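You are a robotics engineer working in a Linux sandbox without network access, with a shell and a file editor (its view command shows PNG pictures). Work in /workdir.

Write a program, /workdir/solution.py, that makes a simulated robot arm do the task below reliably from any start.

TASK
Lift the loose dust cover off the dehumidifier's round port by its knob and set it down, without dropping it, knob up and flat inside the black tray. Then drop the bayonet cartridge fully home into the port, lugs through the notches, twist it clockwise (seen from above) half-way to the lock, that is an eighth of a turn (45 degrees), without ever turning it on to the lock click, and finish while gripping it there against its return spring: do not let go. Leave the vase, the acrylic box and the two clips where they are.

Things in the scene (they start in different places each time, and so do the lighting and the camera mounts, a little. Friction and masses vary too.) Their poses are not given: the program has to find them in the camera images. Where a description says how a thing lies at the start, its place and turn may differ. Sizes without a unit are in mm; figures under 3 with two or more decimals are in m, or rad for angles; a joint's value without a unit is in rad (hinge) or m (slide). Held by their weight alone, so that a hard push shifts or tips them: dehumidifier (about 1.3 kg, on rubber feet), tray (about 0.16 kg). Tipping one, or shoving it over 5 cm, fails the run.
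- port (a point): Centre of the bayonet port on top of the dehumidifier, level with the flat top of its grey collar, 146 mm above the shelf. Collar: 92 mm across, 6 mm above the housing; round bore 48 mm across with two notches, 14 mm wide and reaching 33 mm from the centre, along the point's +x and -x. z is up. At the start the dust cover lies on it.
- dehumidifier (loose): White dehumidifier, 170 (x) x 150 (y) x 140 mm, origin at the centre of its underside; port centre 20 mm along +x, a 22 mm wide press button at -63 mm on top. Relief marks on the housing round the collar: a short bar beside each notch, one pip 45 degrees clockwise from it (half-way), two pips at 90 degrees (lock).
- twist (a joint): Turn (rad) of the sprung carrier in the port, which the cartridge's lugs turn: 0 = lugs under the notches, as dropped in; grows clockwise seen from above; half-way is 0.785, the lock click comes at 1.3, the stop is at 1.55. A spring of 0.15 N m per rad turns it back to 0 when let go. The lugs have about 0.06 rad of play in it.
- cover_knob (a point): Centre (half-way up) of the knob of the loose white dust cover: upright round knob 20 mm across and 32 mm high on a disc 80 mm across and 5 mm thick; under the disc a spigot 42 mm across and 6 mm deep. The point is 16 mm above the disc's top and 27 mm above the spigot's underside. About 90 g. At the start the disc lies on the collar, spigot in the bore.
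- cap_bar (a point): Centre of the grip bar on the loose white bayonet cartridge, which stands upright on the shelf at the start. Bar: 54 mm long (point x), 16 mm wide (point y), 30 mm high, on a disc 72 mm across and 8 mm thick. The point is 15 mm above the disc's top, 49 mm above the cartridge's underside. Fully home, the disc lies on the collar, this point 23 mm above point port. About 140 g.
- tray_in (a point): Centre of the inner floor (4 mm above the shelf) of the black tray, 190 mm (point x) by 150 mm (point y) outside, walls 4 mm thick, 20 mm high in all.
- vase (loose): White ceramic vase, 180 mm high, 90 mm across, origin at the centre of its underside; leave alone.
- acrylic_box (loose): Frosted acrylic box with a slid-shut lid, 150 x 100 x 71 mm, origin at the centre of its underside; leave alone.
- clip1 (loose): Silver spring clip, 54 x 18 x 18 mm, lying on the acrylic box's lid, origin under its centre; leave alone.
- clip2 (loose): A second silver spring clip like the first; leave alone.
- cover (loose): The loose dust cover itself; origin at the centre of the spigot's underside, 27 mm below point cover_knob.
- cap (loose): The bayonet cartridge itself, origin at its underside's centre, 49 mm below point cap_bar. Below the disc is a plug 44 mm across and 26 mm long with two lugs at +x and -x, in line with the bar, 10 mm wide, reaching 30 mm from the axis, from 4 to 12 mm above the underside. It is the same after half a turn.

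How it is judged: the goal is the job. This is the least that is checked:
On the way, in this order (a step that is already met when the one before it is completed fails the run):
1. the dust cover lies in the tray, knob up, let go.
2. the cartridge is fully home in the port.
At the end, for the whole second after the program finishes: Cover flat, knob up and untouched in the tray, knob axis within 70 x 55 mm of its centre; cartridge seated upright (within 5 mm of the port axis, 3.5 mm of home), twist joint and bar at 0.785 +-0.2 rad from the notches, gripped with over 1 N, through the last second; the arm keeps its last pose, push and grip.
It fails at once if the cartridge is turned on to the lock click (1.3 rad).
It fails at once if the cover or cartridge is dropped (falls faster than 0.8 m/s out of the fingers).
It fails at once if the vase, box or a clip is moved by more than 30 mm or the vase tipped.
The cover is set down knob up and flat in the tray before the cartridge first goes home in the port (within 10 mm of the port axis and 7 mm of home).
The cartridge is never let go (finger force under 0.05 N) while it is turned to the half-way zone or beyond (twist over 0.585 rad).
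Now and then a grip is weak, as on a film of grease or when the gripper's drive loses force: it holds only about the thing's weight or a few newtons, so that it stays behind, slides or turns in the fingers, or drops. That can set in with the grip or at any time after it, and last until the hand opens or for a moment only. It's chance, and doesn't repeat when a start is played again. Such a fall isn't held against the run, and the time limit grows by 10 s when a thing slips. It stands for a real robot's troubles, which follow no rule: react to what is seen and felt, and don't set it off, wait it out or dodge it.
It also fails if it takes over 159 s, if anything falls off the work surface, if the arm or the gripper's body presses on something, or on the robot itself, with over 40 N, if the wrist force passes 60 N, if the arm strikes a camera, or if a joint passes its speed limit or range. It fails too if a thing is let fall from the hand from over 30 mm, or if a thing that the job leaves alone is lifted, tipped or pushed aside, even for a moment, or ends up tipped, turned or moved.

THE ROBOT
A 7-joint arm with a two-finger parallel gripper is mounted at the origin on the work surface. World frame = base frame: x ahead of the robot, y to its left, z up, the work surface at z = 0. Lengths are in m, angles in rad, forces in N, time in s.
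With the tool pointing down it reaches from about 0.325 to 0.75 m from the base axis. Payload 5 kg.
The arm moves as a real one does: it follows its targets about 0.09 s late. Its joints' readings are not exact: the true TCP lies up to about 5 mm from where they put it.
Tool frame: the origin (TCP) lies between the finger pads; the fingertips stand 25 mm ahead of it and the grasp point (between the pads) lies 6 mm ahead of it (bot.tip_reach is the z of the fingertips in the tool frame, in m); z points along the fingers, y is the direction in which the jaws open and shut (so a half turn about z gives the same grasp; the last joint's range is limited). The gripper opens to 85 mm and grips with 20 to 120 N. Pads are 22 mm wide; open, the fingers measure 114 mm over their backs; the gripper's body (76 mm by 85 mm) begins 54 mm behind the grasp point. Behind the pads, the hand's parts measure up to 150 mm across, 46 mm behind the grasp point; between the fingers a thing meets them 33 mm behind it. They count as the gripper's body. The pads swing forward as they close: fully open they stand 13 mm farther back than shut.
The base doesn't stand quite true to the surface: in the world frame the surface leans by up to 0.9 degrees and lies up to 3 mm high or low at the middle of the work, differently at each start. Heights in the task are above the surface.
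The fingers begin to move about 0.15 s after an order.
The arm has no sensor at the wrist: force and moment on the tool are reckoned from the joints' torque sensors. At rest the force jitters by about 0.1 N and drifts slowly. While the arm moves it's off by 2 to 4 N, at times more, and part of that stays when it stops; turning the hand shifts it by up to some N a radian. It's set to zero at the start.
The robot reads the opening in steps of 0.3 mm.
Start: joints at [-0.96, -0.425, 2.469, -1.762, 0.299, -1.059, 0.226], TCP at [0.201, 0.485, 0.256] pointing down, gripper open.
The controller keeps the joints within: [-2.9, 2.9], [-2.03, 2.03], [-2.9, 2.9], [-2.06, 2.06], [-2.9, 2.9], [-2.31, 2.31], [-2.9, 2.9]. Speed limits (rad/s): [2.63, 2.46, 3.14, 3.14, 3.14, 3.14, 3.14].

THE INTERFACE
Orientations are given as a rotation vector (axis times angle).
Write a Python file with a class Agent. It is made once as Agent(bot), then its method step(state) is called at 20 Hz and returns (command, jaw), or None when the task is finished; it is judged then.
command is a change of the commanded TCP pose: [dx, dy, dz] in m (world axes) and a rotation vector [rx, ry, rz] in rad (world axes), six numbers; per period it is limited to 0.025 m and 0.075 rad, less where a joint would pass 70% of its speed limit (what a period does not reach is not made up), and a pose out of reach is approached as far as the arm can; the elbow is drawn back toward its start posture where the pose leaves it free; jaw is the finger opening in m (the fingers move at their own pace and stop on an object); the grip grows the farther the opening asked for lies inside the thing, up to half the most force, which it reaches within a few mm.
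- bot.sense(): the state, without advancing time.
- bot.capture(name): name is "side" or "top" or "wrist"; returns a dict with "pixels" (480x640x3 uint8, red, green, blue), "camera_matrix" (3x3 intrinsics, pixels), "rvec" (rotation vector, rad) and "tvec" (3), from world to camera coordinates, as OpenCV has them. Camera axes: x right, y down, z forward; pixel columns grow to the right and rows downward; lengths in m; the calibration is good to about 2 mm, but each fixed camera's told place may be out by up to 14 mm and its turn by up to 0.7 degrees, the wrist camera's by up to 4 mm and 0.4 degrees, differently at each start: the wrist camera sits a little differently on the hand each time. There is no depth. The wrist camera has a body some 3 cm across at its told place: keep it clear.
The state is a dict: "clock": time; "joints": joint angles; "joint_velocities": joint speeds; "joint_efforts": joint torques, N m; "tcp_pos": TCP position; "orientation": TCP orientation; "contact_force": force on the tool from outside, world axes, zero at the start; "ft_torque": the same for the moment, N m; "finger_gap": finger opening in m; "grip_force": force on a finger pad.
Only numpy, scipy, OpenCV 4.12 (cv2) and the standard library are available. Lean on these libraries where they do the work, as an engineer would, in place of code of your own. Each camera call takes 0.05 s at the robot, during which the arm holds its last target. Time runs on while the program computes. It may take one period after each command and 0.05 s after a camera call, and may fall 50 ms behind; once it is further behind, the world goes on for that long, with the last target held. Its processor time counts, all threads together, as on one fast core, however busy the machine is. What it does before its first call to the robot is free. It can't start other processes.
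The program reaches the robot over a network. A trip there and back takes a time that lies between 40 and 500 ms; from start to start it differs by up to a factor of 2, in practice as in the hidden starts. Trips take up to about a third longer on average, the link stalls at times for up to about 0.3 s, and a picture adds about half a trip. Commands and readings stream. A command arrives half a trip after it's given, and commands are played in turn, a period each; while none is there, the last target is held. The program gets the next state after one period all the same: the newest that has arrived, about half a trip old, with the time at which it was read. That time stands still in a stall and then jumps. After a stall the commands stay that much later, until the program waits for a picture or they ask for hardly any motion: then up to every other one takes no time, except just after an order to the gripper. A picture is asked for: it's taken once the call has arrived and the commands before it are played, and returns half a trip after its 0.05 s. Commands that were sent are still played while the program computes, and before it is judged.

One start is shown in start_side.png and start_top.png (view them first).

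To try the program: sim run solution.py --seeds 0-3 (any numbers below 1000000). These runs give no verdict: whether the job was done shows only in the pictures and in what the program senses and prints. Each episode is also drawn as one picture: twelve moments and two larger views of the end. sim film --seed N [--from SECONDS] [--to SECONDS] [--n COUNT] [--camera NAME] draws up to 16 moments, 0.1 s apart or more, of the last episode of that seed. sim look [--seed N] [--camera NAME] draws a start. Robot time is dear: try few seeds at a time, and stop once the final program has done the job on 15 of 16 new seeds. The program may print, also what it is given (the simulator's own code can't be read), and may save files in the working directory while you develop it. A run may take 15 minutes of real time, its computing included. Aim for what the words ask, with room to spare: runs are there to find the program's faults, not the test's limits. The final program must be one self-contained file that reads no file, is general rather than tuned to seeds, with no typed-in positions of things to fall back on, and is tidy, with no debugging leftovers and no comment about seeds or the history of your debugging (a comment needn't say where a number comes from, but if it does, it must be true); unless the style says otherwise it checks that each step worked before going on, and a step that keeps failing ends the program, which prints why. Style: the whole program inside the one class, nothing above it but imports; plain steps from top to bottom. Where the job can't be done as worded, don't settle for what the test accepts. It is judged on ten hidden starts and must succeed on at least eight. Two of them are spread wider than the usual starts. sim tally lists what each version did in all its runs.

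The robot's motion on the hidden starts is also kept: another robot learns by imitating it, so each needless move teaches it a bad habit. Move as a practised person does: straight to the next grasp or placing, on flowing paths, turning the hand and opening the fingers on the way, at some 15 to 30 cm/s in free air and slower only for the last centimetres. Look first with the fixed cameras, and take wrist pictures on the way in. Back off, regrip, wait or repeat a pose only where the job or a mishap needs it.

View /workdir/start_side.png

View /workdir/start_top.png

```bash
cd /workdir; ls -la; sim --help; sim run --help; sim look --help; sim film --help; nproc; python3 -c "import cv2,scipy,numpy;print(cv2.__version__,scipy.__version__,numpy.__version__)"
```

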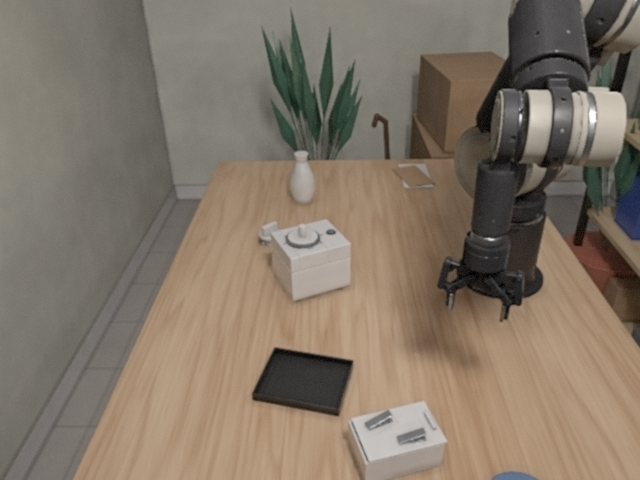

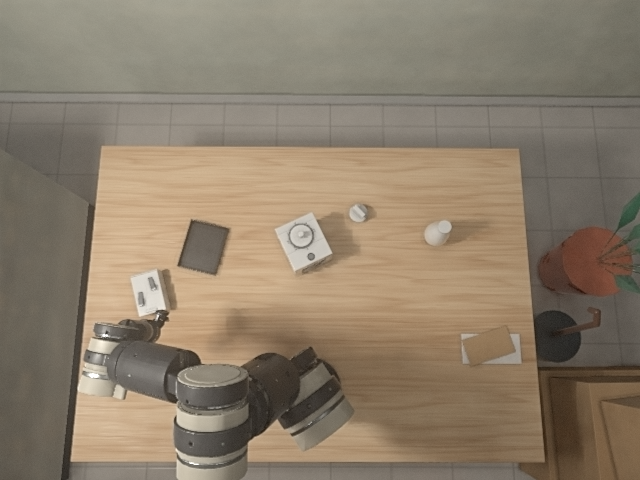

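```text
total 724
drwxr-xr-x  3 agent agent   4096 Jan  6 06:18 .
drwxr-xr-x 23 root  root    4096 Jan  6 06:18 ..
drwxr-xr-x  2 agent agent   4096 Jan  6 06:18 pics
-rw-r--r--  1 agent agent 368408 Jan  1  1970 start_side.png
-rw-r--r--  1 agent agent 358343 Jan  1  1970 start_top.png
usage: sim [-h] {run,look,film,tally} ...

positional arguments:
  {run,look,film,tally}

options:
  -h, --help            show this help message and exit
usage: sim run [-h] [--seeds SEEDS] [--film] program

positional arguments:
  program

options:
  -h, --help     show this help message and exit
  --seeds SEEDS
  --film
usage: sim look [-h] [--seed SEED] [--camera CAMERA]

options:
  -h, --help       show this help message and exit
  --seed SEED
  --camera CAMERA
usage: sim film [-h] [--seed SEED] [--from START] [--to STOP] [--n N]
                [--camera CAMERA]

options:
  -h, --help       show this help message and exit
  --seed SEED
  --from START
  --to STOP
  --n N
  --camera CAMERA
4
4.12.0 1.16.1 2.3.5
```

```bash
cd /workdir; for s in 0 1 2 3 4 5; do sim look --seed $s; done; sim look --seed 0 --camera wrist; ls pics; sim tally
```

```text
picture: /workdir/pics/look_1.png
picture: /workdir/pics/look_2.png
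picture: /workdir/pics/look_3.png
picture: /workdir/pics/look_4.png
picture: /workdir/pics/look_5.png
picture: /workdir/pics/look_6.png
picture: /workdir/pics/look_7.png
look_1.png
look_2.png
look_3.png
look_4.png
look_5.png
look_6.png
look_7.png
no runs yet
```

```bash
cd /workdir; python3 -c "
import cv2,numpy as np
I=[cv2.imread(f'pics/look_{i}.png') for i in range(1,8)]
print([i.shape for i in I])
cv2.imwrite('m.png',np.vstack([np.hstack(I[:3]),np.hstack(I[3:6])]))"
```

View /workdir/m.png

View /workdir/pics/look_7.png

```text
[(480, 640, 3), (480, 640, 3), (480, 640, 3), (480, 640, 3), (480, 640, 3), (480, 640, 3), (480, 640, 3)]
```

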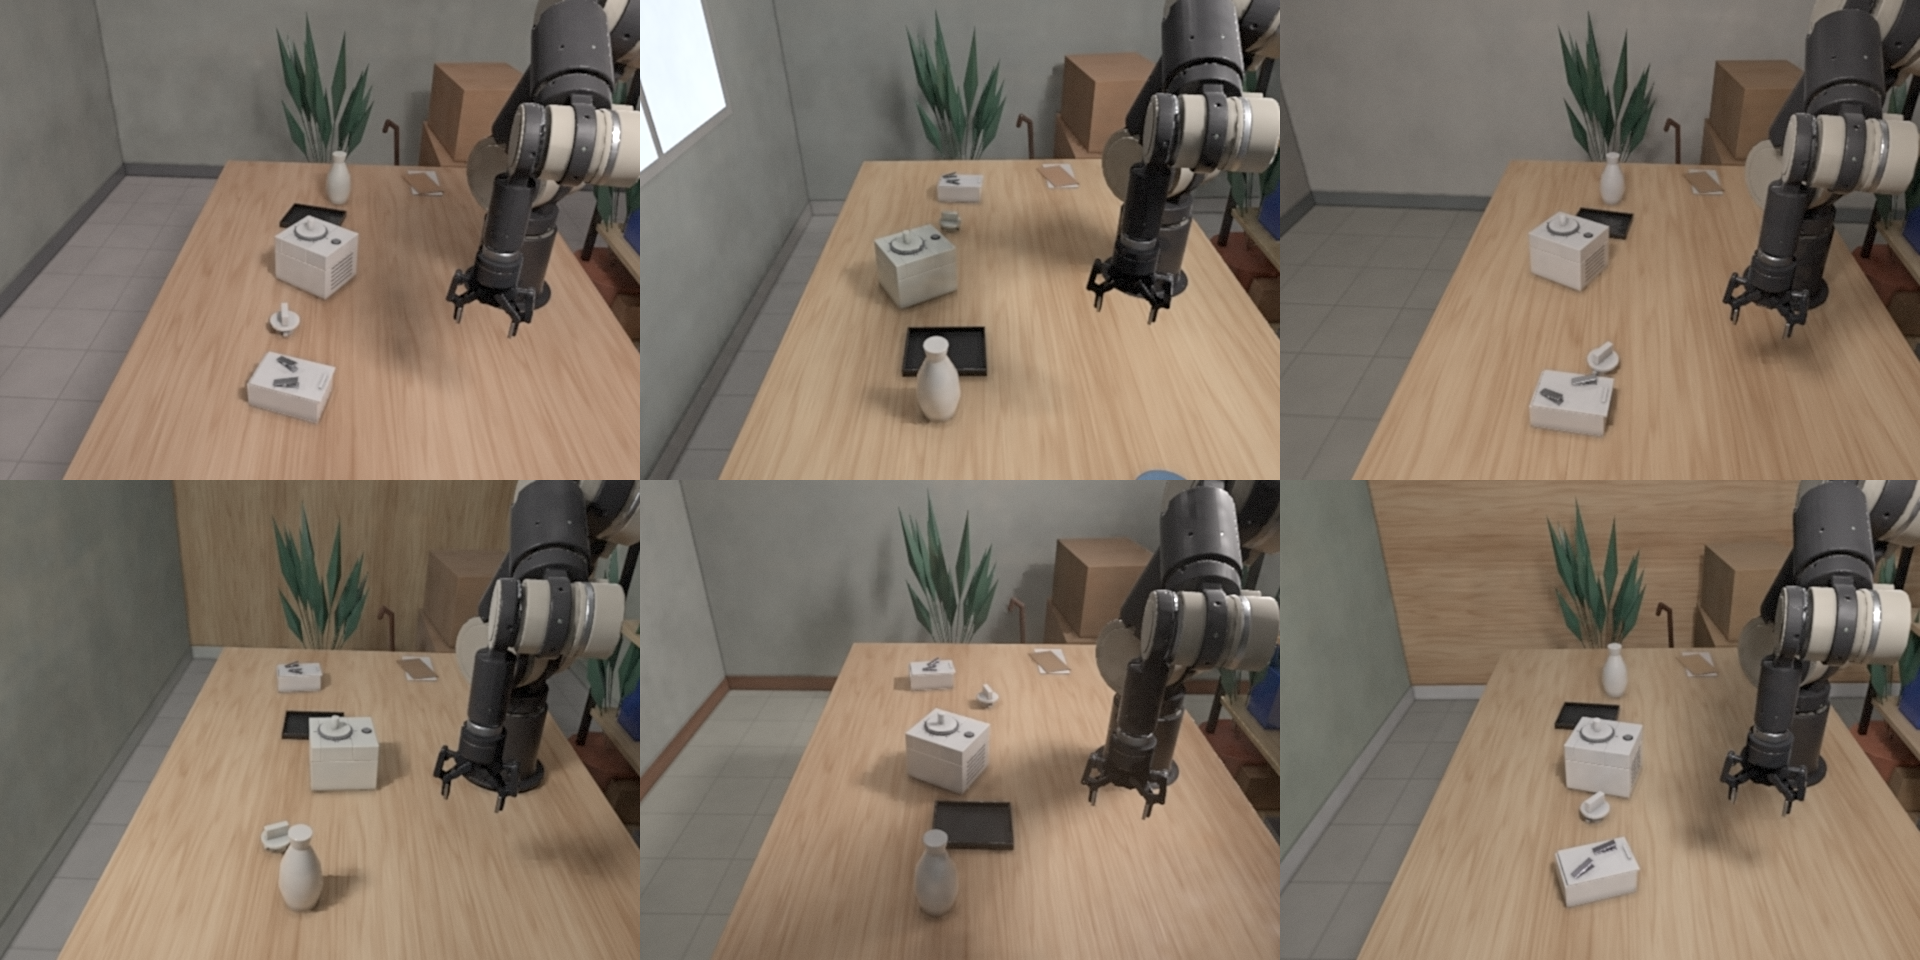

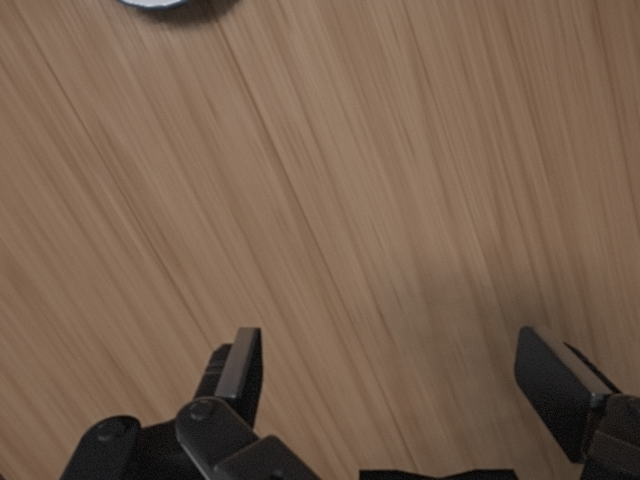

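```bash
cd /workdir; mkdir -p data; cat > probe.py <<'E'
import numpy as np, pickle, glob, time
class Agent:
    def __init__(s,bot):
        s.bot=bot
        print([a for a in dir(bot) if not a.startswith('_')], bot.tip_reach)
    def step(s,st):
        d={'state':st}
        for c in ('top','side','wrist'):
            d[c]=s.bot.capture(c); print(c, s.bot.sense()['clock'], d[c].keys())
        pickle.dump(d,open('data/p_%d.pkl'%time.time_ns(),'wb'))
        np.set_printoptions(precision=4,suppress=True)
        print(st)
        for c in ('top','side','wrist'): print(c,d[c]['camera_matrix'],d[c]['rvec'],d[c]['tvec'])
        return None
E
time sim run probe.py --seeds 0-1; ls data pics
```

```bash
cd /workdir; for s in 0 1 2 3 4 5 6 7 8 9 10 11; do sim look --seed $s --camera top; done
```

```text
seed 0: ran (3.71 s)
  peaks (forces smoothed over 0.04 s; joint_speed as a share of its limit): {'wrist_N': 0.03, 'joint_speed': 0.0}
  printed:
    ['MotionError', 'capture', 'sense', 'tip_reach'] 0.025
    top 0.5583 dict_keys(['pixels', 'camera_matrix', 'rvec', 'tvec'])
    side 1.3583 dict_keys(['pixels', 'camera_matrix', 'rvec', 'tvec'])
    wrist 2.1583 dict_keys(['pixels', 'camera_matrix', 'rvec', 'tvec'])
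    {'clock': 0.0, 'joints': array([-0.9604, -0.4253,  2.4696, -1.7623,  0.2989, -1.0587,  0.2258]), 'joint_velocities': array([-0.0006, -0.0003, -0.0005,  0.    ,  0.0006,  0.0015, -0.0001]), 'joint_efforts': array([ -0.2806,  56.1283, -11.5353,  26.8328,  -1.8569,  -0.0549,
             0.0163]), 'tcp_pos': array([0.2009, 0.4849, 0.2561]), 'orientation': array([ 2.6117,  1.745 , -0.0002]), 'contact_force': array([0., 0., 0.]), 'ft_torque': array([-0.0034, -0.0022, -0.0051]), 'grip_force': 0.0, 'finger_gap': 0.085408}
    top [[485.6074   0.     318.2372]
     [  0.     485.6074 242.2518]
     [  0.       0.       1.    ]] [ 2.1065 -2.1357  0.1889] [-0.0222  0.5376  1.7828]
    side [[551.379    0.     318.8131]
     [  0.     551.379  235.7066]
     [  0.       0.       1.    ]] [ 0.0899 -2.7227  1.5525] [0.5167 0.132  1.5333]
    wrist [[435.4198   0.     323.1454]
     [  0.     435.4198 238.5897]
     [  0.       0.       1.    ]] [-2.7798  0.5512  0.0852] [0.0204 0.4596 0.5408]
seed 1: ran (3.22 s)
  peaks (forces smoothed over 0.04 s; joint_speed as a share of its limit): {'wrist_N': 0.04, 'joint_speed': 0.0}
  printed:
    ['MotionError', 'capture', 'sense', 'tip_reach'] 0.025
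    top 0.45 dict_keys(['pixels', 'camera_matrix', 'rvec', 'tvec'])
    side 1.0833 dict_keys(['pixels', 'camera_matrix', 'rvec', 'tvec'])
    wrist 1.725 dict_keys(['pixels', 'camera_matrix', 'rvec', 'tvec'])
    {'clock': 0.0, 'joints': array([-0.9604, -0.4253,  2.4696, -1.7627,  0.299 , -1.0587,  0.2258]), 'joint_velocities': array([-0.0006,  0.    ,  0.0008,  0.0004,  0.0004,  0.0009,  0.0004]), 'joint_efforts': array([ -1.09  ,  56.0873, -14.8016,  23.2902,  -1.4933,  -0.0127,
             0.0161]), 'tcp_pos': array([0.2009, 0.4847, 0.256 ]), 'orientation': array([ 2.6116,  1.7448, -0.0005]), 'contact_force': array([0., 0., 0.]), 'ft_torque': array([ 0.0051, -0.0116,  0.0034]), 'grip_force': 0.0, 'finger_gap': 0.085408}
    top [[485.6074   0.     318.2372]
     [  0.     485.6074 242.2518]
     [  0.       0.       1.    ]] [ 2.1021 -2.1459  0.181 ] [0.013  0.5239 1.8026]
    side [[551.379    0.     318.8131]
     [  0.     551.379  235.7066]
     [  0.       0.       1.    ]] [ 0.031  -2.71    1.5578] [0.5164 0.1146 1.5566]
    wrist [[435.4198   0.     323.1454]
     [  0.     435.4198 238.5897]
     [  0.       0.       1.    ]] [-2.7794  0.5515  0.0851] [0.0203 0.4594 0.5408]
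2 run
data:
p_1799216384943719453.pkl
p_1799216386407157030.pkl

pics:
look_1.png
look_2.png
look_3.png
look_4.png
look_5.png
look_6.png
look_7.png

real	0m12.169s
user	0m0.061s
sys	0m0.037s
```

```text
picture: /workdir/pics/look_8.png
picture: /workdir/pics/look_9.png
picture: /workdir/pics/look_10.png
picture: /workdir/pics/look_11.png
picture: /workdir/pics/look_12.png
picture: /workdir/pics/look_13.png
picture: /workdir/pics/look_14.png
picture: /workdir/pics/look_15.png
picture: /workdir/pics/look_16.png
picture: /workdir/pics/look_17.png
picture: /workdir/pics/look_18.png
picture: /workdir/pics/look_19.png
```

```bash
cd /workdir; python3 -c "
import cv2,numpy as np
I=[cv2.imread(f'pics/look_{i}.png')[100:400,40:600] for i in range(8,20)]
cv2.imwrite('m.png',np.vstack([np.hstack(I[i:i+3]) for i in range(0,12,3)]))
import pickle,glob
from scipy.spatial.transform import Rotation as R
np.set_printoptions(precision=4,suppress=True)
for f in sorted(glob.glob('data/p_*')):
    d=pickle.load(open(f,'rb'))
    for c in ('top','side','wrist'):
        Rc=R.from_rotvec(d[c]['rvec']).as_matrix(); C=-Rc.T@d[c]['tvec']; print(c,C,Rc[2])
    Rt=R.from_rotvec(d['state']['orientation']).as_matrix()
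    print(Rt); print(Rt.T@(C-d['state']['tcp_pos'])); print(Rt.T@Rc.T)
cv2.imwrite('m2.png',cv2.resize(d['top']['pixels'][150:320,120:480,::-1],None,fx=5,fy=5,interpolation=cv2.INTER_CUBIC))
"
```

View /workdir/m.png

View /workdir/m2.png

```text
top [ 0.1955 -0.01    1.867 ] [ 0.1776  0.0066 -0.9841]
side [0.481  1.2999 0.8842] [ 0.0234 -0.8638 -0.5032]
wrist [0.211  0.5657 0.3733] [-0.1162 -0.2846 -0.9516]
[[ 0.3828  0.9238  0.0001]
 [ 0.9238 -0.3828 -0.0008]
 [-0.0007  0.0005 -1.    ]]
[ 0.0785 -0.0216 -0.1173]
[[ 0.0013 -0.9518 -0.3067]
 [ 1.      0.001   0.0012]
 [-0.0008 -0.3067  0.9518]]
top [ 0.2002 -0.0406  1.851 ] [ 0.1839  0.006  -0.9829]
side [0.4704 1.2784 0.8831] [ 0.0337 -0.8597 -0.5097]
wrist [0.2109 0.5658 0.3734] [-0.1162 -0.2843 -0.9517]
[[ 0.3827  0.9239  0.0002]
 [ 0.9239 -0.3827 -0.0005]
 [-0.0004  0.0003 -1.    ]]
[ 0.0785 -0.0217 -0.1173]
[[ 0.0014 -0.9518 -0.3067]
 [ 1.      0.0011  0.0012]
 [-0.0008 -0.3067  0.9518]]
```

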